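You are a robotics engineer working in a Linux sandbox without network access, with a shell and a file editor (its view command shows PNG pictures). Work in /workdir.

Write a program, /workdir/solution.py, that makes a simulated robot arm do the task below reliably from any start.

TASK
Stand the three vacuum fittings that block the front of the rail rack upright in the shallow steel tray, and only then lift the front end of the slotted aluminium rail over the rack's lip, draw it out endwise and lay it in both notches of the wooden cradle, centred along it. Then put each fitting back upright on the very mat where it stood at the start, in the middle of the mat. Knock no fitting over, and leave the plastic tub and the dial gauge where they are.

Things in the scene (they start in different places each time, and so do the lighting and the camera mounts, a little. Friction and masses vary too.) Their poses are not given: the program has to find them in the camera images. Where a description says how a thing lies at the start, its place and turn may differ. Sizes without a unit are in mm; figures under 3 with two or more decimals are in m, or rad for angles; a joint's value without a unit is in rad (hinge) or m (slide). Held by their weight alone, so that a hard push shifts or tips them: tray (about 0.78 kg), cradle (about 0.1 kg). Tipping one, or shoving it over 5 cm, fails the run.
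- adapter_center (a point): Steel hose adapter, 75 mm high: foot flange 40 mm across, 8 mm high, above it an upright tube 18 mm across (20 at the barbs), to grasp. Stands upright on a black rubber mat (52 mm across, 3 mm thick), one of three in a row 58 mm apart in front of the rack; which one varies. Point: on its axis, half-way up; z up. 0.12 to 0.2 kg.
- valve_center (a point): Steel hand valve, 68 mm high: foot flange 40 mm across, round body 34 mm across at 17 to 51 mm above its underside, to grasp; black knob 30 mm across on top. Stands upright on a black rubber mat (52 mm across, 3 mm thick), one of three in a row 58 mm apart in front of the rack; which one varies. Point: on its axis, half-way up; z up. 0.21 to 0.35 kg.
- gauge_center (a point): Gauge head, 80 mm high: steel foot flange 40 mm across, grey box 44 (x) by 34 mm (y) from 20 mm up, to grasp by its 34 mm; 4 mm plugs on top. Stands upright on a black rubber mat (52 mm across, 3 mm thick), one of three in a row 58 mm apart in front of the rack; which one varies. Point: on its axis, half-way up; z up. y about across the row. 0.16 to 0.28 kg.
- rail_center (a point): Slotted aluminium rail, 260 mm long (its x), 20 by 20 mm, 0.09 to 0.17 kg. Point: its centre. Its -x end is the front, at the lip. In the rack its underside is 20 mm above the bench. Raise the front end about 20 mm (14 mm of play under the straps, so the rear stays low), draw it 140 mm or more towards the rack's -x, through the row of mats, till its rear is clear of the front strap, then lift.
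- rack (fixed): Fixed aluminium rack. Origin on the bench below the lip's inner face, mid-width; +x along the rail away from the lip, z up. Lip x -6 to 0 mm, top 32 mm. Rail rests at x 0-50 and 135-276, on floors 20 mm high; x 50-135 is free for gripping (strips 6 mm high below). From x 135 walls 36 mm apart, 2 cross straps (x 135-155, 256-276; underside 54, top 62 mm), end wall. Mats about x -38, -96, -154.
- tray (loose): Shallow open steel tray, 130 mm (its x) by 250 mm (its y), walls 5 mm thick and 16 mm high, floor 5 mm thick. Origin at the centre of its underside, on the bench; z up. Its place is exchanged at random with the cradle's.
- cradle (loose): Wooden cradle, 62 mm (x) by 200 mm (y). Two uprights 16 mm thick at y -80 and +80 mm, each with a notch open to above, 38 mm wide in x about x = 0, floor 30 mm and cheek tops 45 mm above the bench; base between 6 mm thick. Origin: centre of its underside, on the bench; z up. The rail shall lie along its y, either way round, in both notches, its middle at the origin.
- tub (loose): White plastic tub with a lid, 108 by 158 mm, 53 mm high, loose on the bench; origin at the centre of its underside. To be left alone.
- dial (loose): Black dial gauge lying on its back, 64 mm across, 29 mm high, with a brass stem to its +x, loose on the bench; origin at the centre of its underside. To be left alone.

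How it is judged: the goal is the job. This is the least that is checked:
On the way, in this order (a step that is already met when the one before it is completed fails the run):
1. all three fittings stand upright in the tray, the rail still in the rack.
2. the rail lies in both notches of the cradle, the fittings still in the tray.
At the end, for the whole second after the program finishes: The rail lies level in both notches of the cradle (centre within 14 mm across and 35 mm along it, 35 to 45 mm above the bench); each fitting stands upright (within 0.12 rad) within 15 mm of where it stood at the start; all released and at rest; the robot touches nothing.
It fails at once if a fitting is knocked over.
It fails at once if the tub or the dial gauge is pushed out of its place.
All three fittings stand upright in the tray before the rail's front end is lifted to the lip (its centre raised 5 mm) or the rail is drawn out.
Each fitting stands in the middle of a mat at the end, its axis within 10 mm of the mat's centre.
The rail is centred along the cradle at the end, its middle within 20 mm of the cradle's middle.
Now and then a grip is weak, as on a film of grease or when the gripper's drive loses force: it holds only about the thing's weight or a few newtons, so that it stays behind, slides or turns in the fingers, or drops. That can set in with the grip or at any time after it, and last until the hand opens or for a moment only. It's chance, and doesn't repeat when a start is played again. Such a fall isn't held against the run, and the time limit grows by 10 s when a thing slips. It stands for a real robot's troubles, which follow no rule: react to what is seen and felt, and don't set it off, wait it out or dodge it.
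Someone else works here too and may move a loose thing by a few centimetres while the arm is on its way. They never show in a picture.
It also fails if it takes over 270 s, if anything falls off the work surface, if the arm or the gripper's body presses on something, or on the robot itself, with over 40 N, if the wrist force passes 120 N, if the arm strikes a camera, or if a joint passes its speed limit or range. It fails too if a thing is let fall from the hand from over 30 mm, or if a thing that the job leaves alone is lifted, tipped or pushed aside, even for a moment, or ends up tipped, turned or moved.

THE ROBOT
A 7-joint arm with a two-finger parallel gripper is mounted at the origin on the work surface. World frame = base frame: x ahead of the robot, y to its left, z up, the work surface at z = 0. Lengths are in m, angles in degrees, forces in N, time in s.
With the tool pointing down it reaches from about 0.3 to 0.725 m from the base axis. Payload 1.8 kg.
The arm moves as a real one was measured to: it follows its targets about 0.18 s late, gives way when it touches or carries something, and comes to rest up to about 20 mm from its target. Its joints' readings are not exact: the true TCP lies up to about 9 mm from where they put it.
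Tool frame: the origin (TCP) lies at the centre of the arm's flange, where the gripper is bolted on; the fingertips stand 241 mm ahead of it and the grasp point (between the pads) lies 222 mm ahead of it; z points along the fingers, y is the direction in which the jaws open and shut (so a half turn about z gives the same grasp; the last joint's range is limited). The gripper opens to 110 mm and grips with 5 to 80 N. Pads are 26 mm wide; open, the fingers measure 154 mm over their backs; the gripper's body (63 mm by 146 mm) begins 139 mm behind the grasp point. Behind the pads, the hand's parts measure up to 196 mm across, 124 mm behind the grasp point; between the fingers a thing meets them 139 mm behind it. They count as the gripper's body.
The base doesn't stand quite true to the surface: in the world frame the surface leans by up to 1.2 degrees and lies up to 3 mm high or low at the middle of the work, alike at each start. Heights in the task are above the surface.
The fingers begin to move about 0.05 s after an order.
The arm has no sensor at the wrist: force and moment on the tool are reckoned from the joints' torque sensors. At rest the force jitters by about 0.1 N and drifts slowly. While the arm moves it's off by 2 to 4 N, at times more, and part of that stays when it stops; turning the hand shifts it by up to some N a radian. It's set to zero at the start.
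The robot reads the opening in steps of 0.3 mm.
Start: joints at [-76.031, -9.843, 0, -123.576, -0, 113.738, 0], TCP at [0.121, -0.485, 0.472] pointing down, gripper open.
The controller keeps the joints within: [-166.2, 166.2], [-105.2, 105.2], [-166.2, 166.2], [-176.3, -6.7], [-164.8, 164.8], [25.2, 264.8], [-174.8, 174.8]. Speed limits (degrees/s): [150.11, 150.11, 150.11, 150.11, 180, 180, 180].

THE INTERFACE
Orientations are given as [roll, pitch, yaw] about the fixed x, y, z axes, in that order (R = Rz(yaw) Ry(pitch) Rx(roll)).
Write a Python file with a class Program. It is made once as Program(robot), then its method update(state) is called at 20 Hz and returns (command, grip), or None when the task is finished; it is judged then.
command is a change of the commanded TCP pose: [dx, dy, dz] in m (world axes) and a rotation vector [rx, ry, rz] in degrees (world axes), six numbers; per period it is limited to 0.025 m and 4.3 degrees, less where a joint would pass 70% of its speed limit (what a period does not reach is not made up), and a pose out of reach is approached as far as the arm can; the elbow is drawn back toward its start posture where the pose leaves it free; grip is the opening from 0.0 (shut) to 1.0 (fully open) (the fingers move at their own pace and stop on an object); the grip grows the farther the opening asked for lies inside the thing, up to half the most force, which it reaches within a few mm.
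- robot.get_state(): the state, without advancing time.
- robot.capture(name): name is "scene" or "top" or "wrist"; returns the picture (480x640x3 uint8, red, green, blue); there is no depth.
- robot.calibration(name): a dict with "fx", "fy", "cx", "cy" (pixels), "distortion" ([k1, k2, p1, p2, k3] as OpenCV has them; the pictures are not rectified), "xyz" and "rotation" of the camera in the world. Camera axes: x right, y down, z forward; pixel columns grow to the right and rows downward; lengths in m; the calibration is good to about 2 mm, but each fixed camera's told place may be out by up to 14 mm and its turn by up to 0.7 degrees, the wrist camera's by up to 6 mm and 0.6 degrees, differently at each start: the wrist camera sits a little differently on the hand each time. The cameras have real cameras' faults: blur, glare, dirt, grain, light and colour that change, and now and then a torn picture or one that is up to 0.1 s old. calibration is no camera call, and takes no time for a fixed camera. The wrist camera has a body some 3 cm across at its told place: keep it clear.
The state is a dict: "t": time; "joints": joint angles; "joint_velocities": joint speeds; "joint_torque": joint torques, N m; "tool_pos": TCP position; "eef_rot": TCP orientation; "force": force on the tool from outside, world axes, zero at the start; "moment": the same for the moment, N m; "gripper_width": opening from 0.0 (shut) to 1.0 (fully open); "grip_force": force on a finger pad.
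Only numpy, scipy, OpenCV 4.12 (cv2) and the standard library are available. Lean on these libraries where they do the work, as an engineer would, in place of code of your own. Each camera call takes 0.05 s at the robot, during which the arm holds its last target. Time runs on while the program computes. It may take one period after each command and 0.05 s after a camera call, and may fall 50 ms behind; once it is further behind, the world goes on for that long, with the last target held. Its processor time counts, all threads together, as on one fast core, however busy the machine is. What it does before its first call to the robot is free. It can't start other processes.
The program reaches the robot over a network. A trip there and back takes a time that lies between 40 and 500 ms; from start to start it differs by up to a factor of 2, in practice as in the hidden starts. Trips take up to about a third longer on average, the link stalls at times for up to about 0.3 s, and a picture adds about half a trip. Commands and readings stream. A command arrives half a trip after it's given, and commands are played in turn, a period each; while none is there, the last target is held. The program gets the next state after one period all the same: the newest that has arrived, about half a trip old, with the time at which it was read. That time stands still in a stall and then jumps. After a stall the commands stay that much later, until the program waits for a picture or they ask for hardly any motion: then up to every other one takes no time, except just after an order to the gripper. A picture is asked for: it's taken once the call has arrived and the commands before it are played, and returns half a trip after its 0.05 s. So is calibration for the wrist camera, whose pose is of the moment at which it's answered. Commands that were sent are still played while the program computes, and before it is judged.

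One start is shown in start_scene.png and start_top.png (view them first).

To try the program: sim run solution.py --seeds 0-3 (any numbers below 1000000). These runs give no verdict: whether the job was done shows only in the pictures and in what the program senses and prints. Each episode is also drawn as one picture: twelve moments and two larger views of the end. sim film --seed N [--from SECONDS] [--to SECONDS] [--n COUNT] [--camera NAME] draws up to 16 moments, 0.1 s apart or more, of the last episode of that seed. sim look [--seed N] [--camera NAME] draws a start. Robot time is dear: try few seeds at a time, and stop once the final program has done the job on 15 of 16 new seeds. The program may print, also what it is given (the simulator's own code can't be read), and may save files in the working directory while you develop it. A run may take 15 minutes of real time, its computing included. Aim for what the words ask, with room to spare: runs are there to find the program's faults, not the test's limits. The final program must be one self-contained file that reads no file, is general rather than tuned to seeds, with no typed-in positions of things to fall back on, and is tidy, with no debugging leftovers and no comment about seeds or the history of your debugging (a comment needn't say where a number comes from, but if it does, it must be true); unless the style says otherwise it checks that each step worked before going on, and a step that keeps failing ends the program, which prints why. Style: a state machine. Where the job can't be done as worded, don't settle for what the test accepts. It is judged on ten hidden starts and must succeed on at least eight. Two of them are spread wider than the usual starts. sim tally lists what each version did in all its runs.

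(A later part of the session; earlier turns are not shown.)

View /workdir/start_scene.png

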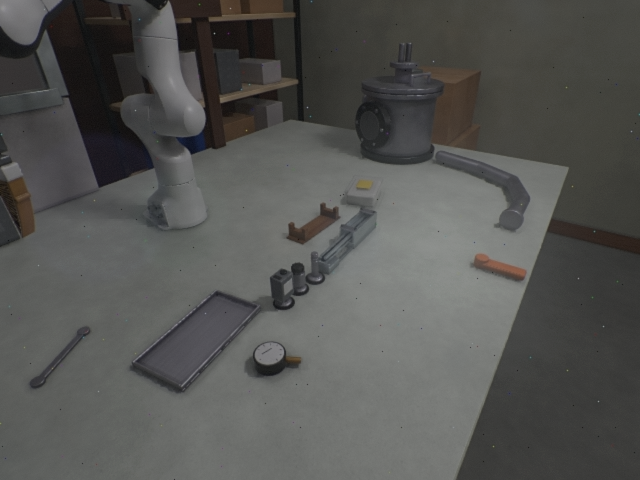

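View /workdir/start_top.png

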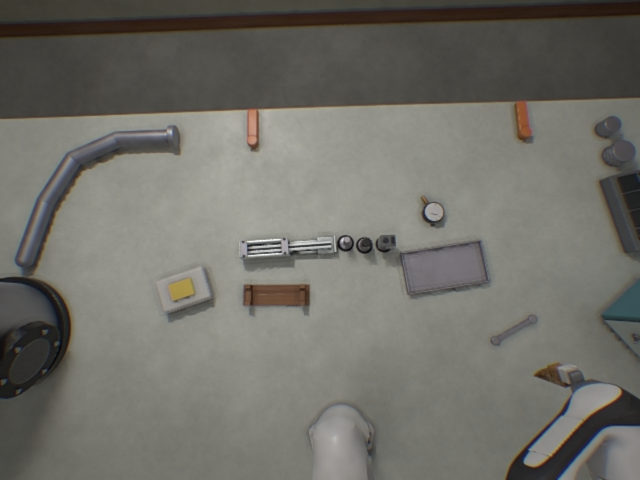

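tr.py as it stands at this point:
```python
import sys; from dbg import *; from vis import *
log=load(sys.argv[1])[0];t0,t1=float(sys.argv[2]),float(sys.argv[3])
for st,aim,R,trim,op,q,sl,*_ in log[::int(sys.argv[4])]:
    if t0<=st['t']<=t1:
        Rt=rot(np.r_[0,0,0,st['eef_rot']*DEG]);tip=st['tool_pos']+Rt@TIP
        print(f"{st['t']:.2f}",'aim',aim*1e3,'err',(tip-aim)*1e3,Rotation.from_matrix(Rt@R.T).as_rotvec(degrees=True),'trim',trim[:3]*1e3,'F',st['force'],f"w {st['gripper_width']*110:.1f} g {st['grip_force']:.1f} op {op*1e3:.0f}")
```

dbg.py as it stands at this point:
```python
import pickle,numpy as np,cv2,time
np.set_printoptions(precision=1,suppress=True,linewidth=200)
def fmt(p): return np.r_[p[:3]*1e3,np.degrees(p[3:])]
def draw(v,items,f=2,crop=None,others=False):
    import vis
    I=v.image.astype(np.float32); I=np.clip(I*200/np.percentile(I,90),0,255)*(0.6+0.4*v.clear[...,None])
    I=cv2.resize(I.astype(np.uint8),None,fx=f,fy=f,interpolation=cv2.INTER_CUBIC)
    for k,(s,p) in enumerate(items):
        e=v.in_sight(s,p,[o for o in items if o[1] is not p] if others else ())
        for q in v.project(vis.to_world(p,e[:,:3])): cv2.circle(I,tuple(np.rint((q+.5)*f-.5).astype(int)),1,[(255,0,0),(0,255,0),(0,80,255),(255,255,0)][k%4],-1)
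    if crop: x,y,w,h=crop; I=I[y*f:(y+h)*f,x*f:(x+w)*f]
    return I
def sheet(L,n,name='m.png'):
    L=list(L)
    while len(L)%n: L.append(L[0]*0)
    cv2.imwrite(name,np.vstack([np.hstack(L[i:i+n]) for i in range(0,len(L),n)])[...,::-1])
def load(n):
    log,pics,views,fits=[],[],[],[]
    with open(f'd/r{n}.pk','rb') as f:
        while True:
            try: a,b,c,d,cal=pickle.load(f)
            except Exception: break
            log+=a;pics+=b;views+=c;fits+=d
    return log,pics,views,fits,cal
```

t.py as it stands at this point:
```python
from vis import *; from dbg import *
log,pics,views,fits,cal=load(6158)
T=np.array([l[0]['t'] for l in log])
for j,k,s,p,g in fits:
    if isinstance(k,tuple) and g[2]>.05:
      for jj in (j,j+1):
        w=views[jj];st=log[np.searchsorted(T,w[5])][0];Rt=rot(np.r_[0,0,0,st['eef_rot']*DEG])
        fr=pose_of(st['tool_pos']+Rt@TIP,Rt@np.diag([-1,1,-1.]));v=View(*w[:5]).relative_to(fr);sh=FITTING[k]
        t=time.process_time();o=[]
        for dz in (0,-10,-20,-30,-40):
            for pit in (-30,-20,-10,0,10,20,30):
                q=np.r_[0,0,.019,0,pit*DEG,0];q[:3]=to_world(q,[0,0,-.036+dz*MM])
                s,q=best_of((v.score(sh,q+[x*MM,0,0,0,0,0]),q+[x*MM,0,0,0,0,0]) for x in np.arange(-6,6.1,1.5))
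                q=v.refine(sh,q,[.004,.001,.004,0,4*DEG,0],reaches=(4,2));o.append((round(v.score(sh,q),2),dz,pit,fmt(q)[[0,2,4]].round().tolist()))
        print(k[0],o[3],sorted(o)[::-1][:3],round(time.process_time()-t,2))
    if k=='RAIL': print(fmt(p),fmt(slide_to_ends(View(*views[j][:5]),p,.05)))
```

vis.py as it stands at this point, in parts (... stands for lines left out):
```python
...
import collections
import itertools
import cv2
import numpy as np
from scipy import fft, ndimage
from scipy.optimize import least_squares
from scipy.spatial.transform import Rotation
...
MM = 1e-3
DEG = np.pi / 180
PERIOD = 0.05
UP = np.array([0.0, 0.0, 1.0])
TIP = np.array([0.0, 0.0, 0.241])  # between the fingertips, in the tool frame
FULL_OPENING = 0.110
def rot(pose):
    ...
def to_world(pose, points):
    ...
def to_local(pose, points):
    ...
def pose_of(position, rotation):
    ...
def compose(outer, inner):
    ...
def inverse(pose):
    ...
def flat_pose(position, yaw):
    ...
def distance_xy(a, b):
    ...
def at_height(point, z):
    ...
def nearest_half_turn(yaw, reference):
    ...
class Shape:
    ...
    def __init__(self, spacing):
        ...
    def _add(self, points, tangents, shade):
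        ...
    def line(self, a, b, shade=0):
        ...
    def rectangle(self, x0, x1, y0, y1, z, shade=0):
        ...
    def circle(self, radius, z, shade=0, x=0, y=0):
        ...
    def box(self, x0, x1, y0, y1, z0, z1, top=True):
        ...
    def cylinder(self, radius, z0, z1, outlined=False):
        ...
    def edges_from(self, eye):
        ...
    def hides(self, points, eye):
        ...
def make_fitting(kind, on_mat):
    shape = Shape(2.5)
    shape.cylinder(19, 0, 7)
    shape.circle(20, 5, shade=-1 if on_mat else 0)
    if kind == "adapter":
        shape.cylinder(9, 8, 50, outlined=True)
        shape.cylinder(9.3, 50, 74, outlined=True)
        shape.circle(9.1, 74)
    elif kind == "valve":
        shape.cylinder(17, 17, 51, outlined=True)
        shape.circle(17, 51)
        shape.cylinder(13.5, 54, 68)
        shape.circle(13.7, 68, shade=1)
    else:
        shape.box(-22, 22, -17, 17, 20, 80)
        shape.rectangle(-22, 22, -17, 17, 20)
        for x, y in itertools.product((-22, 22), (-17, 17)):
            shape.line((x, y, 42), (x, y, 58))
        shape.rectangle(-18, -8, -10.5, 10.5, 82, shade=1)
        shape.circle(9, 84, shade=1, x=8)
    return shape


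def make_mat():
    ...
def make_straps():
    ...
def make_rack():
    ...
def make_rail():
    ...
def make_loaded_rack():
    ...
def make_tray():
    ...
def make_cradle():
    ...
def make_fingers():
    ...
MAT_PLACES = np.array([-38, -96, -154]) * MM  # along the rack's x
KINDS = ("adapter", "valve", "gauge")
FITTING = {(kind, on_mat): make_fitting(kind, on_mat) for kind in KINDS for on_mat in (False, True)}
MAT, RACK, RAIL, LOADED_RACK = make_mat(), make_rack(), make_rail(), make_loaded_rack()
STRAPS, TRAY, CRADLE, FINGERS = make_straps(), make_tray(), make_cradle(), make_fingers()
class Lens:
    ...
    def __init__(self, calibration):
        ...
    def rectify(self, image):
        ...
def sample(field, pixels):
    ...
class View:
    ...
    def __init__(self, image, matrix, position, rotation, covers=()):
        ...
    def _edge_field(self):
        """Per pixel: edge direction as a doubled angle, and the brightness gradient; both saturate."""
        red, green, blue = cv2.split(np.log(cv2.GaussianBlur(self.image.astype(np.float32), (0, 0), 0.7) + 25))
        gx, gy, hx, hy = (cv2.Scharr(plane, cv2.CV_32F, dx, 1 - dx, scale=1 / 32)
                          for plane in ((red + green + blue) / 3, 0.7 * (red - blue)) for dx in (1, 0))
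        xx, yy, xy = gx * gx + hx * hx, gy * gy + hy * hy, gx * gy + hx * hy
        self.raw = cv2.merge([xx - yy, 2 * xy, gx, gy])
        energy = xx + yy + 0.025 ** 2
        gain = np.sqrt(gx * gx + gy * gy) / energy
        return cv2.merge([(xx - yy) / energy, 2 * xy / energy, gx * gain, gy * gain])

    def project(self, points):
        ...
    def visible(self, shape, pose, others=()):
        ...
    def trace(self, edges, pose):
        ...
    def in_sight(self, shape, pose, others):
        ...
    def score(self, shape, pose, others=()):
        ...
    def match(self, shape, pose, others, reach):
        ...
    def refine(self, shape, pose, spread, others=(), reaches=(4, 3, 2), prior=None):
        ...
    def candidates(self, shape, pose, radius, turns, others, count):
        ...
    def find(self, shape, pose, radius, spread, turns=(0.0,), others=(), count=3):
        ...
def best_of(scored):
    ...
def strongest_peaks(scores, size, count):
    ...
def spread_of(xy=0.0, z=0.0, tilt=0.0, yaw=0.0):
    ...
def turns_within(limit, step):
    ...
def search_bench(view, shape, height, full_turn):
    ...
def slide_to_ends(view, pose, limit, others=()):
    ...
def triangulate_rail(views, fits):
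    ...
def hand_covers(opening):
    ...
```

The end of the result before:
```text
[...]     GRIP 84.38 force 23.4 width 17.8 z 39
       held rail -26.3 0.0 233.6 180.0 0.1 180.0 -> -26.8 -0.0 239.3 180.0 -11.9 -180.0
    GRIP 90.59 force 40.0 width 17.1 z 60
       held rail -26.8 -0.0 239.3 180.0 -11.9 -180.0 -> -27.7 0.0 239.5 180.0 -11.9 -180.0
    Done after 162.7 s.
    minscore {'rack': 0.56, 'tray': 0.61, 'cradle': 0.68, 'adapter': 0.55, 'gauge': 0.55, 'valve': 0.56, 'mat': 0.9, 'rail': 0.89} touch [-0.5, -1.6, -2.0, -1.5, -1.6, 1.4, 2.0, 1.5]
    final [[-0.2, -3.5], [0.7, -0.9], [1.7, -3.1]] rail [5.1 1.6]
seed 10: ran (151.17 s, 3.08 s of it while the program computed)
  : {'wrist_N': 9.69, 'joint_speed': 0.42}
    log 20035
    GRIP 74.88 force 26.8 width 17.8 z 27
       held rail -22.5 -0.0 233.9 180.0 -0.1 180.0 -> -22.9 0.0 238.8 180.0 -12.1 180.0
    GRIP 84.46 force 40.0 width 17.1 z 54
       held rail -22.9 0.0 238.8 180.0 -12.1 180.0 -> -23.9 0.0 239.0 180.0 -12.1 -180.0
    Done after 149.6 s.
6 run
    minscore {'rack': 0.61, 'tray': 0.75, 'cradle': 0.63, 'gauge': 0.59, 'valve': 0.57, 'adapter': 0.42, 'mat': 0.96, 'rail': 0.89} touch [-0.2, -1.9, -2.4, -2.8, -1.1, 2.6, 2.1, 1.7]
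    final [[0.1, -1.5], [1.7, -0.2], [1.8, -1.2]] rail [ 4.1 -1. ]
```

```bash
cd /workdir; python3 tr.py 45608 69.8 77 5;echo; python3 tr.py 23858 83.5 92 5; echo; python3 tr.py 20035 74.5 93 6; sim film --seed 10 --from 76 --to 94 --n 16 --camera scene; sim film --seed 6 --from 69 --to 96 --n 8 --camera wrist
```

```text
70.03 aim [594.3 121.   35.7] err [ -1.9  -0.  -10. ] [ 3.9 -0.4 -0.2] trim [0. 0. 0.] F [-0.2 -1.  -1.8] w 17.8 g 40.0 op 0
70.28 aim [594.3 121.   35.7] err [-1.3 -2.5 -5.6] [ 2.3 -0.1 -0.2] trim [0. 0. 0.] F [ 1.5 -1.   0.4] w 17.8 g 40.0 op 0
70.53 aim [594.3 121.   35.7] err [-1.1  0.7  0.4] [ 0.4 -0.  -0. ] trim [0. 0. 0.] F [-0.1 -0.3 -0.6] w 17.8 g 23.6 op 0
70.78 aim [594.3 121.   35.7] err [-0.9  2.   1.5] [ 0.3 -0.   0. ] trim [0. 0. 0.] F [-1.5 -2.  -1.5] w 18.4 g 18.0 op 0
71.03 aim [594.3 121.   35.7] err [-0.9  2.   1.5] [ 0.3 -0.   0. ] trim [0. 0. 0.] F [-1.6 -1.9 -1.8] w 18.4 g 18.0 op 0
71.28 aim [594.3 121.1  35. ] err [-0.9  1.9  2.2] [ 0.3 -0.   0. ] trim [0. 0. 0.] F [-1.5 -1.8 -1.7] w 18.4 g 18.0 op 0
71.53 aim [593.9 121.8  28.5] err [-0.5  1.2  8.8] [ 0.3 -0.   0. ] trim [0. 0. 0.] F [-1.4 -1.8 -1.8] w 18.4 g 18.0 op 0
71.77 aim [593.5 122.8  20.6] err [-0.2  0.2 16.2] [0.3 0.  0. ] trim [0. 0. 0.] F [-0.7 -2.2 -1.3] w 18.4 g 18.0 op 0
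72.03 aim [593.4 123.   18.5] err [ 0.6  0.4 12.7] [ 0.3 -0.1  0. ] trim [0. 0. 0.] F [ 0.4 -2.  -1.4] w 18.4 g 18.0 op 0
72.26 aim [593.4 123.   18.5] err [0.6 0.6 6.2] [ 0.3 -0.1  0. ] trim [0. 0. 0.] F [-0.6 -0.8  1.8] w 18.4 g 18.0 op 0
72.53 aim [593.4 123.   18.5] err [1.  0.8 6. ] [ 0.3 -0.1  0. ] trim [0. 0. 0.] F [ 0.2 -1.   0.4] w 18.4 g 18.0 op 0
72.78 aim [593.4 123.   13.4] err [ 1.   0.7 11.1] [ 0.3 -0.1  0. ] trim [0. 0. 0.] F [ 0.3 -0.9  0.3] w 18.4 g 18.0 op 0
73.00 aim [593.4 123.   12.5] err [ 1.   0.8 12. ] [ 0.3 -0.1  0. ] trim [0. 0. 0.] F [ 0.1 -0.9  0.9] w 18.4 g 18.0 op 0
73.26 aim [593.4 123.   12.5] err [1.2 1.  9.5] [ 0.4 -0.2  0. ] trim [0. 0. 0.] F [-0.9 -0.6  1.5] w 18.4 g 18.0 op 0
73.53 aim [593.4 123.   12.5] err [1.2 1.1 6.5] [ 0.4 -0.2  0. ] trim [0. 0. 0.] F [-0.4 -0.2  1.7] w 18.4 g 18.0 op 0
73.78 aim [593.4 123.    6.6] err [ 1.2  1.1 12.4] [ 0.4 -0.2  0. ] trim [0. 0. 0.] F [-0.  -0.3  1.5] w 18.4 g 18.0 op 0
74.03 aim [593.4 123.    6.5] err [ 1.2  1.1 12.4] [ 0.4 -0.2  0. ] trim [0. 0. 0.] F [-0.2 -0.3  1.9] w 18.4 g 18.0 op 0
74.27 aim [593.4 123.    6.5] err [1.2 1.3 8.4] [ 0.4 -0.2  0. ] trim [0. 0. 0.] F [-0.9 -0.3  2.1] w 18.4 g 18.0 op 0
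74.53 aim [593.4 123.    6. ] err [1.2 1.3 6.9] [ 0.4 -0.2  0. ] trim [0. 0. 0.] F [-1.3  0.5  1.3] w 18.4 g 18.0 op 0
74.78 aim [593.4 123.    0.5] err [ 1.2  1.3 12.4] [ 0.4 -0.2  0. ] trim [0. 0. 0.] F [-1.   0.3  1.3] w 18.4 g 18.0 op 0
75.03 aim [593.4 123.    0.5] err [ 1.2  1.3 12. ] [ 0.4 -0.2  0. ] trim [0. 0. 0.] F [-0.6 -0.8  1.3] w 18.4 g 18.0 op 0
75.25 aim [593.4 123.    0.5] err [1.2 1.5 7.7] [ 0.4 -0.2  0. ] trim [0. 0. 0.] F [-0.3 -1.4  0.5] w 18.4 g 18.0 op 0
75.53 aim [593.4 123.    0.5] err [1.2 1.5 6.2] [ 0.4 -0.2  0. ] trim [0. 0. 0.] F [-0.9 -0.5  0.9] w 18.1 g 18.0 op 0
75.77 aim [593.4 123.    0.5] err [1.2 1.5 6.2] [ 0.4 -0.2  0. ] trim [0. 0. 0.] F [-0.9 -0.8  0.9] w 18.1 g 18.0 op 0
76.03 aim [593.4 123.    0.5] err [1.2 1.5 6.2] [ 0.4 -0.2  0. ] trim [0. 0. 0.] F [-1.1 -0.6  0.7] w 18.1 g 18.0 op 0
76.28 aim [593.7 123.3   4.4] err [1.  1.2 2.3] [ 0.4 -0.2  0. ] trim [0. 0. 0.] F [-0.9 -0.6  0.9] w 18.1 g 18.0 op 0
76.53 aim [594.2 124.   12.7] err [ 0.4  0.5 -6. ] [ 0.4 -0.2  0. ] trim [0. 0. 0.] F [-0.8 -0.7  0.7] w 18.1 g 18.0 op 0
76.78 aim [594.6 124.5  18.2] err [ -0.3  -0.2 -11.2] [ 0.4 -0.1  0. ] trim [0. 0. 0.] F [-0.  -0.5 -1.7] w 18.1 g 18.0 op 0

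83.73 aim [673.9 109.8  39.7] err [ 3.5 -1.5 -1. ] [-0.2 -0.1 -0. ] trim [-1.9  0.8  0.5] F [-0.1 -2.6 -2.6] w 17.8 g 40.0 op 0
83.98 aim [673.9 109.8  39.7] err [ 3.5 -1.5 -1. ] [-0.2 -0.1 -0. ] trim [-2.8  1.2  0.7] F [-0.5 -1.6 -2.8] w 17.8 g 40.0 op 0
84.23 aim [673.9 109.8  39.7] err [ 3.2 -1.3 -1. ] [-0.2 -0.1 -0. ] trim [-2.8  1.2  0.7] F [ 0.4 -1.2 -3.2] w 17.8 g 40.0 op 0
84.48 aim [673.9 109.8  39.7] err [ 1.3 -0.9 -0.3] [-0. -0. -0.] trim [-2.8  1.2  0.7] F [-1.9 -0.7 -3.4] w 17.8 g 22.9 op 0
84.71 aim [674.2 105.   40. ] err [ 0.7  3.8 -0.2] [-0. -0. -0.] trim [-2.7  1.1  0.7] F [-1.9 -1.  -2. ] w 17.8 g 22.9 op 0
84.98 aim [675.2  88.6  41.1] err [-0.5 20.2 -1.4] [-0. -0. -0.] trim [-2.3  1.   0.6] F [-1.8 -1.4 -1.6] w 17.8 g 22.9 op 0
85.19 aim [676.5  69.6  42.4] err [-1.7 39.2 -2.7] [-0. -0. -0.] trim [-1.9  0.8  0.5] F [-1.7 -1.4 -1.8] w 17.8 g 22.9 op 0
85.48 aim [677.2  58.8  43.1] err [-1.6 41.3 -3. ] [-0.1 -0.   0.1] trim [-1.7  0.7  0.4] F [-0.3 -0.4 -2.8] w 17.8 g 22.9 op 0
85.68 aim [677.2  58.2  43.2] err [ 0.1 25.  -2.1] [-0.1 -0.   0.1] trim [-1.7  0.7  0.4] F [-0.6 -1.7 -3.1] w 17.8 g 22.9 op 0
85.92 aim [677.2  58.2  43.2] err [ 1.6  6.  -0.8] [-0.1 -0.  -0. ] trim [-1.7  0.7  0.4] F [-1.4 -1.8 -2.3] w 17.8 g 22.9 op 0
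86.22 aim [677.2  58.2  43.2] err [ 1.9 -0.9 -0.2] [-0.1 -0.  -0. ] trim [-1.7  0.7  0.4] F [ 0.4 -0.1 -1.5] w 17.8 g 22.9 op 0
86.49 aim [677.5  53.5  43.5] err [ 1.5  3.8 -0.6] [-0.1 -0.  -0. ] trim [-1.6  0.7  0.4] F [ 0.2 -1.5 -0.3] w 17.8 g 22.9 op 0
86.72 aim [678.6  37.1  44.6] err [ 0.4 20.2 -1.8] [-0.1 -0.  -0. ] trim [-1.4  0.6  0.4] F [ 0.4 -1.6 -0.7] w 17.8 g 22.9 op 0
86.96 aim [679.8  18.1  45.9] err [-0.7 39.3 -3. ] [-0.1 -0.   0. ] trim [-1.1  0.5  0.3] F [ 0.9 -1.3 -0.9] w 17.8 g 22.9 op 0
87.19 aim [680.5   7.2  46.7] err [-1.  44.6 -3.4] [-0.1 -0.   0.1] trim [-1.   0.4  0.3] F [ 0.   0.7 -3. ] w 17.8 g 22.9 op 0
87.48 aim [680.5   6.7  46.7] err [ 0.7 23.2 -2.1] [-0.2 -0.   0. ] trim [-1.   0.4  0.3] F [-1.1 -1.1 -3.2] w 17.8 g 22.9 op 0
87.71 aim [680.5   6.7  46.7] err [ 2.   8.5 -0.3] [-0.1 -0.1  0. ] trim [-1.   0.4  0.3] F [ 0.4 -0.8 -2. ] w 17.8 g 22.9 op 0
87.98 aim [680.5   6.7  46.7] err [ 2.8 -0.1  1.3] [-0.1 -0.2 -0. ] trim [-1.   0.4  0.3] F [-1.4 -0.7 -1.2] w 17.8 g 22.9 op 0
88.22 aim [680.5   6.7  46.7] err [ 2.8 -0.1  1.3] [-0.1 -0.2 -0. ] trim [-2.5  0.5 -0.4] F [-1.8 -0.8 -1.4] w 17.8 g 22.9 op 0
88.47 aim [680.5   6.7  46.7] err [ 2.8 -0.1  1.3] [-0.1 -0.2 -0. ] trim [-3.2  0.5 -0.8] F [-1.7 -1.2 -1. ] w 17.8 g 22.9 op 0
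88.73 aim [680.5   6.7  46.7] err [ 2.8 -0.1  1.3] [-0.1 -0.2 -0. ] trim [-3.2  0.5 -0.8] F [-1.9 -1.1 -1.2] w 17.8 g 22.9 op 0
88.97 aim [680.5   6.7  46.7] err [ 2.1 -0.1  0.7] [-0.1 -0.1 -0. ] trim [-3.2  0.5 -0.8] F [-2.  -1.3 -0.5] w 17.8 g 22.9 op 0
89.88 aim [680.5   6.7  54.2] err [ 1.5 -0.1 -7. ] [-0.1 -0.1 -0. ] trim [-3.   0.4 -0.7] F [-0.7 -1.4 -0.9] w 17.8 g 22.9 op 0
90.15 aim [680.5   6.7  87.8] err [  1.5  -0.1 -40.6] [-0.1 -0.1 -0. ] trim [-2.1  0.3 -0.5] F [-0.7 -1.4 -0.8] w 17.8 g 22.9 op 0
90.38 aim [676.5  11.7 110.3] err [  5.4  -5.2 -62.3] [-0.2 -0.1 -0.1] trim [-1.7  0.2 -0.4] F [-0.5 -0.4 -1.5] w 17.8 g 22.9 op 0
90.63 aim [658.   35.  110.6] err [ 21.9 -29.  -45.6] [-0.6  0.2 -0.7] trim [-1.2  0.2 -0.3] F [-0.1 -2.3 -3.7] w 17.1 g 40.0 op 0
90.87 aim [627.4  73.3 110.6] err [ 53.4 -67.6 -10.3] [-1.3 -0.1 -1.9] trim [-0.8  0.1 -0.2] F [-1.8  0.8 -2. ] w 17.1 g 40.0 op 0
91.12 aim [589.8 120.4 110.6] err [  85.5 -103.8    3.5] [-1.8 -0.5 -2.8] trim [-0.4  0.1 -0.1] F [-0.3 -2.9 -1.7] w 17.1 g 40.0 op 0
91.38 aim [551.6 168.3 110.6] err [ 102.4 -117.6   -2.8] [-2.  -0.3 -3.3] trim [-0.2  0.  -0.1] F [-1.  -0.2 -2.7] w 17.1 g 40.0 op 0
91.62 aim [519.3 208.9 110.6] err [ 103.2 -114.1   -2.5] [-2.  -0.2 -3.2] trim [-0.1  0.  -0. ] F [-1.1 -0.9 -2.6] w 17.1 g 40.0 op 0
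91.88 aim [498.1 235.4 110.6] err [ 84.3 -90.3  -0.7] [-1.6 -0.2 -2.5] trim [-0.1  0.  -0. ] F [-0.2 -0.6 -2.8] w 17.1 g 40.0 op 0

74.78 aim [676.2 133.7  27.9] err [-0.1  0.3 -1.3] [ 0.2  0.  -0. ] trim [0. 0. 0.] F [-0.3  1.   0.1] w 17.8 g 39.9 op 0
75.08 aim [676.9 133.8  33.8] err [-0.8  0.1 -7.3] [ 2.7 -0.4 -0.1] trim [0. 0. 0.] F [-0.2  0.8 -0.1] w 17.8 g 25.4 op 0
75.38 aim [677.3 133.9  36.5] err [-1.1  0.1 -9.6] [ 3.8 -0.5 -0.1] trim [0. 0. 0.] F [-0.4  1.  -2. ] w 17.8 g 25.4 op 0
75.67 aim [677.3 133.9  36.5] err [-2.8 -0.4 -1.8] [ 1.4 -0.  -0. ] trim [0. 0. 0.] F [-1.   2.1 -1.9] w 17.8 g 25.4 op 0
75.97 aim [677.3 133.9  36.5] err [-2.4  3.2  2.4] [0.4 0.  0.1] trim [0. 0. 0.] F [-1.5  0.4 -1.7] w 17.8 g 25.4 op 0
76.26 aim [677.2 133.6  36.5] err [-2.   1.9  1.2] [ 0.3  0.1 -0. ] trim [0. 0. 0.] F [-2.4  0.6 -0.6] w 17.8 g 25.4 op 0
76.57 aim [675.1 120.1  37.4] err [ 0.2 15.4  0.4] [ 0.3  0.1 -0. ] trim [0. 0. 0.] F [-2.   0.7 -0.7] w 17.8 g 25.4 op 0
76.88 aim [671.6  97.3  39. ] err [ 3.8 38.  -1.1] [ 0.3  0.  -0.1] trim [0. 0. 0.] F [-1.1  1.4 -1.1] w 17.8 g 25.4 op 0
77.18 aim [669.5  84.1  39.9] err [ 8.4 37.8 -3.2] [ 0.1 -0.1  0. ] trim [0. 0. 0.] F [ 0.5  0.6 -1.9] w 17.8 g 25.4 op 0
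77.48 aim [669.5  83.8  39.9] err [ 7.1 12.4 -3.1] [ 0.  -0.1 -0.1] trim [0. 0. 0.] F [ 0.1  1.7 -1.8] w 17.8 g 25.4 op 0
77.78 aim [669.5  83.8  39.9] err [ 3.8  0.1 -1.5] [ 0.  -0.  -0.1] trim [0. 0. 0.] F [-0.1  0.3 -2.5] w 17.8 g 25.4 op 0
78.08 aim [669.5  83.8  39.9] err [ 3.  -0.2 -1.6] [ 0.  -0.  -0.1] trim [-1.6  0.1  0.8] F [-1.2  0.6 -1. ] w 17.8 g 25.4 op 0
78.38 aim [669.5  83.8  39.9] err [ 3.  -0.2 -1.6] [ 0.   0.  -0.1] trim [-2.5  0.2  1.2] F [-1.3  0.7 -1.3] w 17.8 g 25.4 op 0
78.68 aim [669.5  83.8  39.9] err [ 2.2 -0.3 -1.4] [ 0.  -0.  -0.1] trim [-2.5  0.2  1.2] F [-0.5  0.5 -2.2] w 17.8 g 25.4 op 0
78.98 aim [669.4  83.5  39.9] err [ 0.8 -0.2 -0.4] [ 0.  -0.  -0.1] trim [-2.5  0.2  1.2] F [ 1.2 -0.7 -2.5] w 17.8 g 25.4 op 0
79.23 aim [667.4  70.1  40.9] err [ 2.7 13.2 -1.4] [ 0.   0.  -0.1] trim [-2.1  0.1  1. ] F [ 1.4 -1.1 -2.6] w 17.8 g 25.4 op 0
79.58 aim [663.8  47.3  42.4] err [ 6.3 36.  -3. ] [ 0.  -0.  -0.1] trim [-1.7  0.1  0.8] F [ 1.3 -1.5 -2.5] w 17.8 g 25.4 op 0
79.85 aim [661.8  34.1  43.3] err [ 7.2 41.7 -3.8] [ 0.1 -0.   0.1] trim [-1.5  0.1  0.7] F [-0.2  1.7 -1.7] w 17.8 g 25.4 op 0
80.18 aim [661.7  33.8  43.4] err [ 4.6 13.5 -2.1] [ 0.2  0.  -0.1] trim [-1.5  0.1  0.7] F [-0.3 -0.1 -1.5] w 17.8 g 25.4 op 0
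80.48 aim [661.7  33.8  43.4] err [ 1.9  0.5 -0.8] [ 0.2  0.  -0.1] trim [-1.5  0.1  0.7] F [-0.2  0.1 -0.9] w 17.8 g 25.4 op 0
80.78 aim [661.3  31.   43.5] err [ 1.8  3.1 -1. ] [ 0.2  0.  -0.1] trim [-1.4  0.1  0.7] F [ 0.8  1.2 -0.8] w 17.8 g 25.4 op 0
81.09 aim [658.4  12.6  44.8] err [ 4.6 21.6 -2.3] [ 0.2  0.  -0.1] trim [-1.2  0.1  0.6] F [ 0.9  1.1 -0.8] w 17.8 g 25.4 op 0
81.38 aim [655.1  -9.1  46.3] err [ 7.9 42.4 -3.9] [ 0.2 -0.   0.1] trim [-1.   0.1  0.5] F [ 2.   0.4 -0.9] w 17.8 g 25.4 op 0
81.67 aim [654.  -16.2  46.8] err [ 7.1 31.5 -3.5] [0.1 0.  0. ] trim [-0.9  0.1  0.4] F [ 0.6  1.3 -2. ] w 17.8 g 25.4 op 0
81.97 aim [654.  -16.2  46.8] err [ 4.4  7.2 -1.1] [ 0.2 -0.1 -0.1] trim [-0.9  0.1  0.4] F [ 0.2  1.8 -1.4] w 17.8 g 25.4 op 0
82.22 aim [654.  -16.2  46.8] err [2.8 0.7 0.3] [ 0.2 -0.1 -0.1] trim [-0.9  0.1  0.4] F [-0.4  0.8 -1.3] w 17.8 g 25.4 op 0
82.58 aim [654.  -16.2  46.8] err [2.7 0.7 0.2] [ 0.2 -0.1 -0.1] trim [-3.  -0.5  0.3] F [-0.4  1.1 -0.5] w 17.8 g 25.4 op 0
82.87 aim [654.  -16.2  46.8] err [2.7 0.7 0.2] [ 0.2 -0.1 -0.1] trim [-3.  -0.5  0.3] F [-0.2  1.3 -0.3] w 17.8 g 25.4 op 0
83.18 aim [654.  -16.2  46.8] err [1.4 0.7 0.1] [ 0.2 -0.1 -0.1] trim [-3.  -0.5  0.3] F [ 0.5  0.5 -0.4] w 17.8 g 25.4 op 0
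84.02 aim [654.  -16.2  73.2] err [  1.    0.7 -26.2] [ 0.2 -0.1 -0.1] trim [-2.3 -0.4  0.2] F [ 0.4  1.5 -0.6] w 17.8 g 25.4 op 0
84.31 aim [652.6 -18.5 108.7] err [  2.5   2.9 -61.1] [ 0.2 -0.1 -0.1] trim [-1.6 -0.3  0.1] F [-0.3  1.4 -1. ] w 17.8 g 25.4 op 0
84.59 aim [638.8 -41.  110.7] err [ 14.3  25.  -40.2] [-0.1  0.4 -0.3] trim [-1.2 -0.2  0.1] F [-0.2  1.2 -2.8] w 17.1 g 40.0 op 0
84.85 aim [612.1 -84.5 110.7] err [41.5 67.6 -3.1] [-0.6  0.  -0.6] trim [-0.7 -0.1  0.1] F [0.1 0.9 0.4] w 17.1 g 40.0 op 0
85.17 aim [ 576.6 -142.3  110.7] err [ 66.8 102.8   0. ] [-1.2  0.1 -0.9] trim [-0.4 -0.1  0. ] F [-1.6  1.5 -1.3] w 17.1 g 40.0 op 0
85.51 aim [ 537.6 -205.8  110.7] err [ 78.6 114.   -3.2] [-1.7  0.4 -1. ] trim [-0.2 -0.   0. ] F [-0.2  2.2 -1.7] w 17.1 g 40.0 op 0
85.81 aim [ 501.1 -265.4  110.7] err [ 78.2 112.6  -1.4] [-1.7  0.4 -1. ] trim [-0.1 -0.   0. ] F [ 0.1  0.5 -1.2] w 17.1 g 40.0 op 0
86.05 aim [ 472.5 -311.9  110.7] err [ 73.2 107.1  -1. ] [-1.6  0.4 -1.1] trim [-0.1 -0.   0. ] F [ 0.2  0.7 -2. ] w 17.1 g 40.0 op 0
86.42 aim [ 456.3 -338.4  110.7] err [41.9 62.  -0.5] [-1.   0.4 -0.7] trim [-0. -0.  0.] F [-0.2  0.2 -3.1] w 17.1 g 40.0 op 0
86.71 aim [ 453.5 -342.9  110.7] err [17.2 23.6 -0.3] [-0.6  0.2 -0.4] trim [-0. -0.  0.] F [-1.   1.2 -2.2] w 17.1 g 40.0 op 0
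87.01 aim [ 453.5 -342.9  110.7] err [ 1.   1.4 -0.3] [-0.3  0.1 -0.1] trim [-0. -0.  0.] F [-0.8 -0.5 -1.3] w 17.1 g 40.0 op 0
87.30 aim [ 453.5 -342.9  110.7] err [-0.4 -0.6 -0.2] [-0.3  0.1  0. ] trim [-0. -0.  0.] F [ 0.4 -0.4 -0.7] w 17.1 g 40.0 op 0
87.62 aim [ 453.4 -343.8  110.7] err [ 0.8  1.8 -0.4] [-0.3  0.   0.1] trim [-0. -0.  0.] F [ 0.7 -1.1 -0.1] w 17.1 g 40.0 op 0
88.75 aim [ 451.1 -377.7  110.7] err [ 3.5 36.  -0.6] [-5.7  0.5  0. ] trim [-0. -0.  0.] F [ 0.4 -1.  -0.4] w 17.1 g 40.0 op 0
89.06 aim [ 448.5 -414.6  108.2] err [ 4.3 71.5  3. ] [-11.2   1.2  -0.1] trim [-0. -0.  0.] F [ 0.1  2.8 -1.4] w 17.1 g 40.0 op 0
89.36 aim [ 448.3 -416.6   89.2] err [-5.  39.5 27.7] [-5.7  0.7 -0.3] trim [-0. -0.  0.] F [ 0.5  0.9 -0.4] w 17.1 g 40.0 op 0
89.64 aim [ 448.3 -416.6   63. ] err [-7.5 -2.1 47.3] [-1.4 -0.2 -0.4] trim [-0. -0.  0.] F [-0.5 -2.3 -0.7] w 17.1 g 40.0 op 0
89.96 aim [ 448.3 -416.6   47. ] err [-0.5 -0.5 38.4] [-0.6  0.   0.2] trim [-0. -0.  0.] F [-0.3 -0.2 -1.8] w 17.1 g 40.0 op 0
90.26 aim [ 448.3 -416.6   46. ] err [ 1.6 -0.7 15.8] [-0.6  0.   0.1] trim [-0. -0.  0.] F [ 1.1  0.4 -2.3] w 17.1 g 40.0 op 0
90.50 aim [ 448.3 -416.6   46. ] err [ 1.  -0.8  1.6] [-0.4  0.   0. ] trim [-0. -0.  0.] F [-0.1  1.6 -1.4] w 17.1 g 40.0 op 0
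90.85 aim [ 448.3 -416.6   45.3] err [ 1.4 -0.8  0.1] [-0.4  0.   0. ] trim [-0. -0.  0.] F [-1.1  1.3 -0.9] w 17.1 g 40.0 op 0
91.12 aim [ 448.3 -416.6   37.1] err [ 1.4 -0.8  8.2] [-0.4  0.   0. ] trim [-0. -0.  0.] F [-0.4  1.5 -1.1] w 17.1 g 40.0 op 0
91.45 aim [ 448.3 -416.6   28.8] err [ 1.4 -1.  16.5] [-0.4  0.   0. ] trim [-0. -0.  0.] F [-0.1  1.  -0.8] w 17.1 g 40.0 op 0
91.76 aim [ 448.3 -416.6   28. ] err [ 1.4 -1.  11.6] [-0.5 -0.1  0.1] trim [-0. -0.  0.] F [-0.4  0.9 -0.7] w 17.1 g 40.0 op 0
92.04 aim [ 448.3 -416.6   28. ] err [ 1.5 -1.1  6.9] [-0.4 -0.2  0.1] trim [-0. -0.  0.] F [-0.5  0.3  2.7] w 17.1 g 40.0 op 0
92.33 aim [ 449.9 -417.7   34.9] err [-0.  0. -0.] [ 0. -0.  0.] trim [-0. -0.  0.] F [-0.5 -0.3  2.2] w 17.1 g 40.0 op 0
92.63 aim [ 449.9 -417.7   34.9] err [-0. -0. -0.] [-0.   0.1 -0.1] trim [-0. -0.  0.] F [-0.6 -0.2  2.5] w 17.1 g 40.0 op 46
92.92 aim [ 449.9 -417.7   34.9] err [0.9 0.9 0.2] [0. 0. 0.] trim [-0. -0.  0.] F [-0.7 -0.1 -0.2] w 26.3 g 0.0 op 46
picture: /workdir/pics/part_0_10.png
picture: /workdir/pics/part_1_6.png
```

View /workdir/pics/part_0_10.png

```bash
cd /workdir; cat > t.py <<'E'
import vis,glob; from dbg import *
O=[]
for n in (87805,45608,58023,62144,23858,20035,6158,16508,40560):
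    log,pics,views,fits,cal=load(n)
    g=[(l[0]['t'],l[0]['grip_force'],l[0]['gripper_width']*110,l[9]) for l in log]
    import itertools
    print(n,[(k,round(min(x[1] for x in G)),round(min(x[2] for x in G),1),round(max(x[2] for x in G),1)) for k,G in ((k,list(G)) for k,G in itertools.groupby(g,lambda x:x[3])) if k])
    B={}
    for j,k,s,p,g in fits:
        if k and k[0]=='adapter' and s>B.get(j,(0,))[0]:B[j]=(s,j,k,p)
    for s,j,k,p in sorted(B.values(),key=lambda x:x[0])[:2]:
        v=vis.View(*views[j][:5]);c=v.project(p[:3]).astype(int)
        I=np.ascontiguousarray(draw(v,[(vis.FITTING[k],p)],4,(c[0]-40,c[1]-35,80,100)));cv2.putText(I,f'{n} {s:.2f}',(5,20),0,.6,(255,255,0),2);O.append(I)
sheet(O,6)
E
python3 t.py
```

View /workdir/m.png

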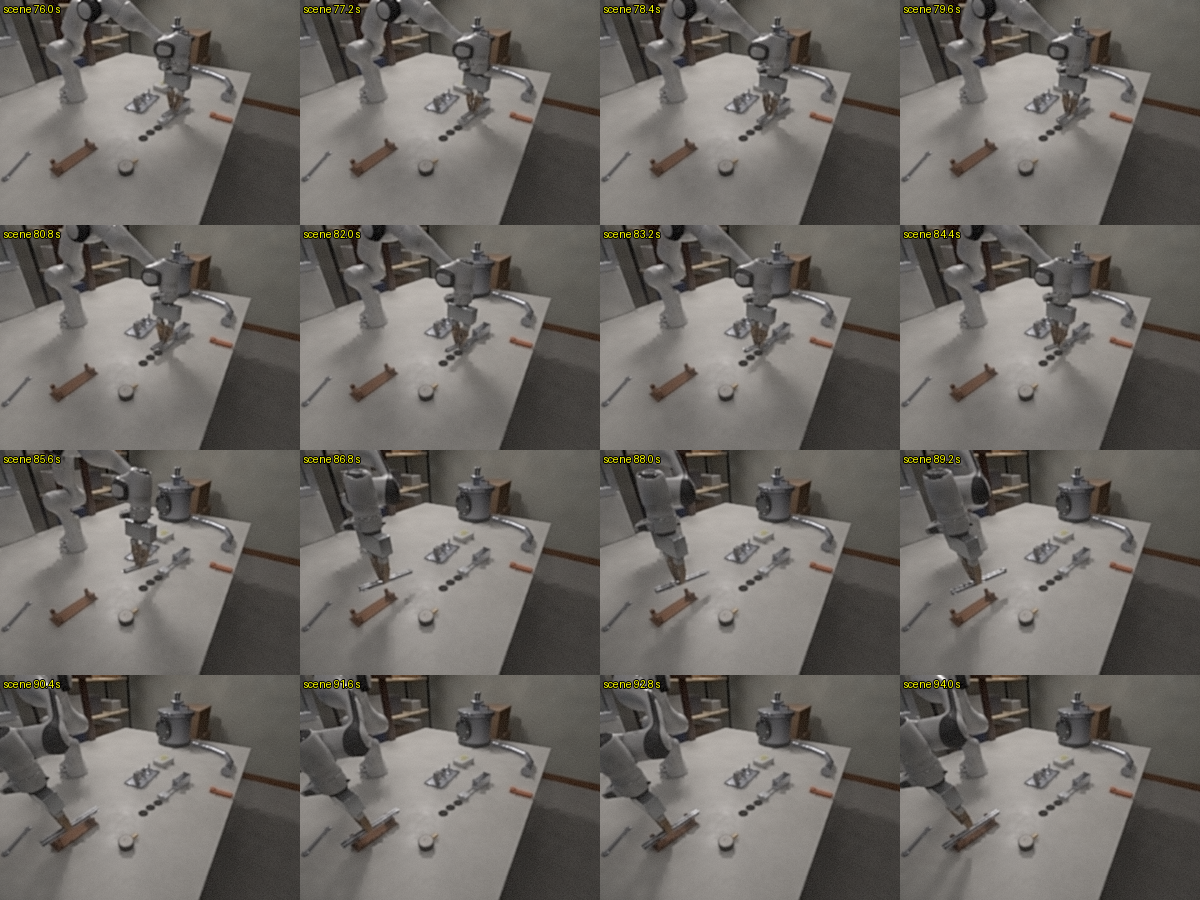

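```text
87805 [(2.7, 40, 31.1, 31.1), (1.6, 40, 15.0, 15.0), (2.2, 40, 32.1, 32.1), (1.3, 40, 17.8, 17.8), (2.2, 40, 32.1, 32.1), (1.6, 40, 15.0, 15.0), (2.7, 40, 31.1, 31.1)]
45608 [(2.2, 40, 32.1, 32.1), (2.7, 40, 31.1, 31.1), (1.6, 40, 15.4, 15.4), (1.3, 18, 17.8, 18.4)]
58023 [(1.6, 40, 15.0, 15.0), (2.2, 40, 32.1, 32.1), (2.7, 40, 31.1, 31.1), (1.3, 40, 17.8, 17.8), (2.7, 40, 31.1, 31.1), (2.2, 40, 32.1, 32.1), (1.6, 40, 15.0, 15.0)]
62144 [(2.2, 40, 32.1, 32.1), (2.7, 40, 31.1, 31.1), (1.6, 40, 15.0, 15.4), (1.3, 40, 17.8, 17.8), (1.6, 40, 15.0, 15.0), (2.7, 40, 31.1, 31.1), (2.2, 40, 32.1, 32.1)]
23858 [(2.7, 40, 31.1, 31.1), (2.2, 40, 32.1, 32.1), (1.6, 40, 15.4, 15.4), (1.3, 23, 17.1, 17.8), (1.6, 40, 14.0, 14.0), (2.2, 40, 32.1, 32.1), (2.7, 40, 29.7, 30.0)]
20035 [(1.6, 40, 15.0, 15.4), (2.7, 40, 31.1, 31.1), (2.2, 39, 32.4, 32.4), (1.3, 25, 17.1, 17.8), (2.2, 40, 32.1, 32.1), (2.7, 40, 29.7, 29.7), (1.6, 40, 14.0, 14.0)]
6158 [(2.7, 40, 31.1, 31.1), (1.6, 40, 15.4, 15.4), (2.2, 40, 32.1, 32.1), (1.3, 40, 17.8, 17.8), (2.2, 40, 32.1, 32.1), (1.6, 40, 15.0, 15.0), (2.7, 40, 31.1, 31.1)]
16508 [(2.7, 40, 31.1, 31.1), (2.2, 40, 32.1, 32.1), (1.6, 40, 15.4, 15.4), (1.3, 9, 17.1, 19.1), (1.3, 40, 16.7, 17.1), (1.6, 40, 14.0, 14.0), (2.2, 40, 32.1, 32.1), (2.7, 40, 29.7, 29.7)]
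40560 [(2.7, 40, 31.1, 31.1), (2.2, 40, 32.1, 32.1), (1.6, 40, 15.4, 15.4), (1.3, 40, 17.8, 17.8), (1.6, 40, 15.0, 15.0), (2.2, 40, 32.1, 32.1), (2.7, 40, 31.1, 31.1)]
```

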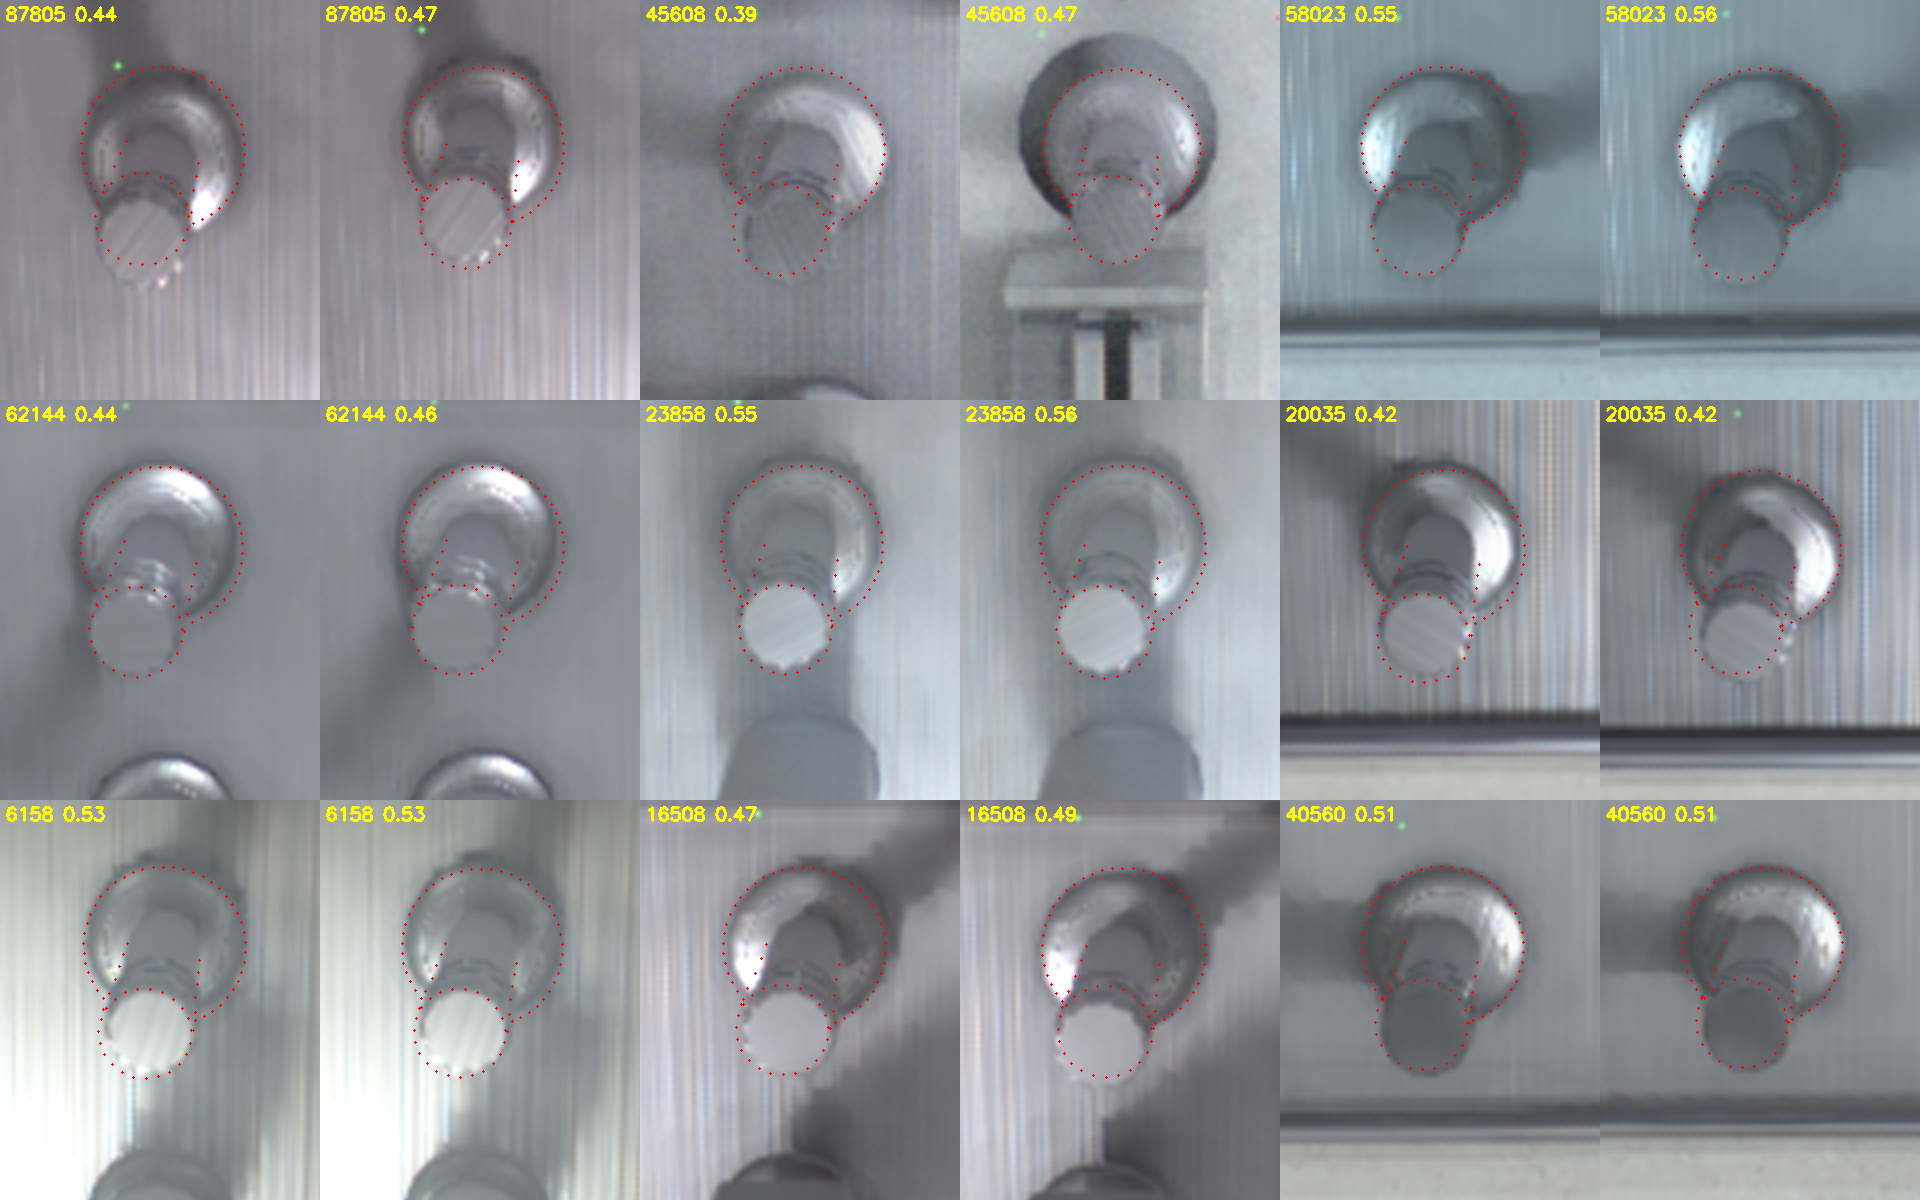

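```bash
cd /workdir; cat > t.py <<'E'
from dbg import *
D=[]
for n in (87805,45608,58023,62144,23858,20035,6158,16508,40560):
    log,pics,views,fits,cal=load(n);B={}
    for j,k,s,p,g in fits:
        if isinstance(k,tuple) and j>2 and s>B.get((j,k[0]),(0,))[0]:B[j,k[0]]=(s,views[j],k,p)
    D+=[(n,)+b for b in B.values() if not b[2][1]]
src=open('vis.py').read()
def test(name,reps,kind):
    s=src
    for a,b in reps: assert a in s; s=s.replace(a,b)
    G={};exec(s,G);T=[]
    for n,s0,w,k,p in D:
        if k[0]!=kind: continue
        v=G['View'](*w[:5]);sh=G['FITTING'][k];sp=G['spread_of'](10)
        F=[v.refine(sh,g,sp) for g in v.candidates(sh,p,.045,(0,),(),8)];S=np.array([v.score(sh,f) for f in F]);d=np.array([np.linalg.norm(f[:2]-p[:2]) for f in F])
        T.append((max(S[d<.005],default=0),max(S[d>.012],default=0),max(S[(d<.012)&(d>.005)],default=0)))
    T=np.array(T);print(kind,name,len(T),'true min %.2f med %.2f | false max %.2f med %.2f | ratio min %.2f med %.2f near-ratio min %.2f'%(T[:,0].min(),np.median(T[:,0]),T[:,1].max(),np.median(T[:,1]),(T[:,0]/(T[:,1]+.001)).min(),np.median(T[:,0]/(T[:,1]+.001)),(T[:,0]/(T[:,2]+.001)).min()))
barb=('shape.circle(9.1, 74)','shape.circle(8.8, 75)\n        shape.circle(9.6,56)')
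for kind in ('adapter','valve','gauge'):
    test('base',[],kind)
    test('c.015',[('0.025 ** 2','0.015 ** 2')],kind)
    test('c.008',[('0.025 ** 2','0.008 ** 2')],kind)
c=('0.025 ** 2','0.015 ** 2')
test('barb',[c,barb],'adapter')
test('top',[c,('shape.circle(9.1, 74)','shape.circle(8.8, 75)')],'adapter')
test('barb+fl',[c,barb,('shape.circle(20, 5,','shape.circle(19.3, 5,')],'adapter')
test('barb+2fl',[c,barb,('shape.circle(8.8, 75)','shape.circle(8.8, 75);shape.circle(18, 8)')],'adapter')
E
python3 t.py
```

```text
adapter base 20 true min 0.38 med 0.51 | false max 0.32 med 0.22 | ratio min 1.50 med 2.33 near-ratio min 1.00
adapter c.015 20 true min 0.41 med 0.57 | false max 0.34 med 0.25 | ratio min 1.51 med 2.23 near-ratio min 1.02
adapter c.008 20 true min 0.43 med 0.61 | false max 0.35 med 0.28 | ratio min 1.32 med 2.22 near-ratio min 1.03
valve base 19 true min 0.50 med 0.60 | false max 0.37 med 0.22 | ratio min 1.70 med 2.73 near-ratio min 1.17
valve c.015 19 true min 0.55 med 0.66 | false max 0.41 med 0.26 | ratio min 1.69 med 2.53 near-ratio min 1.18
valve c.008 19 true min 0.58 med 0.70 | false max 0.43 med 0.32 | ratio min 1.65 med 2.09 near-ratio min 1.06
gauge base 18 true min 0.48 med 0.60 | false max 0.32 med 0.27 | ratio min 1.84 med 2.23 near-ratio min 482.49
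gauge c.015 18 true min 0.56 med 0.67 | false max 0.39 med 0.31 | ratio min 1.71 med 2.24 near-ratio min 562.02
gauge c.008 18 true min 0.62 med 0.72 | false max 0.44 med 0.34 | ratio min 1.71 med 2.11 near-ratio min 619.74
adapter barb 20 true min 0.00 med 0.53 | false max 0.35 med 0.23 | ratio min 0.00 med 2.21 near-ratio min 0.00
adapter top 20 true min 0.48 med 0.58 | false max 0.33 med 0.25 | ratio min 1.65 med 2.22 near-ratio min 1.04
adapter barb+fl 20 true min 0.00 med 0.51 | false max 0.40 med 0.24 | ratio min 0.00 med 2.22 near-ratio min 0.00
adapter barb+2fl 20 true min 0.43 med 0.56 | false max 0.38 med 0.25 | ratio min 1.56 med 2.25 near-ratio min 1.98
```

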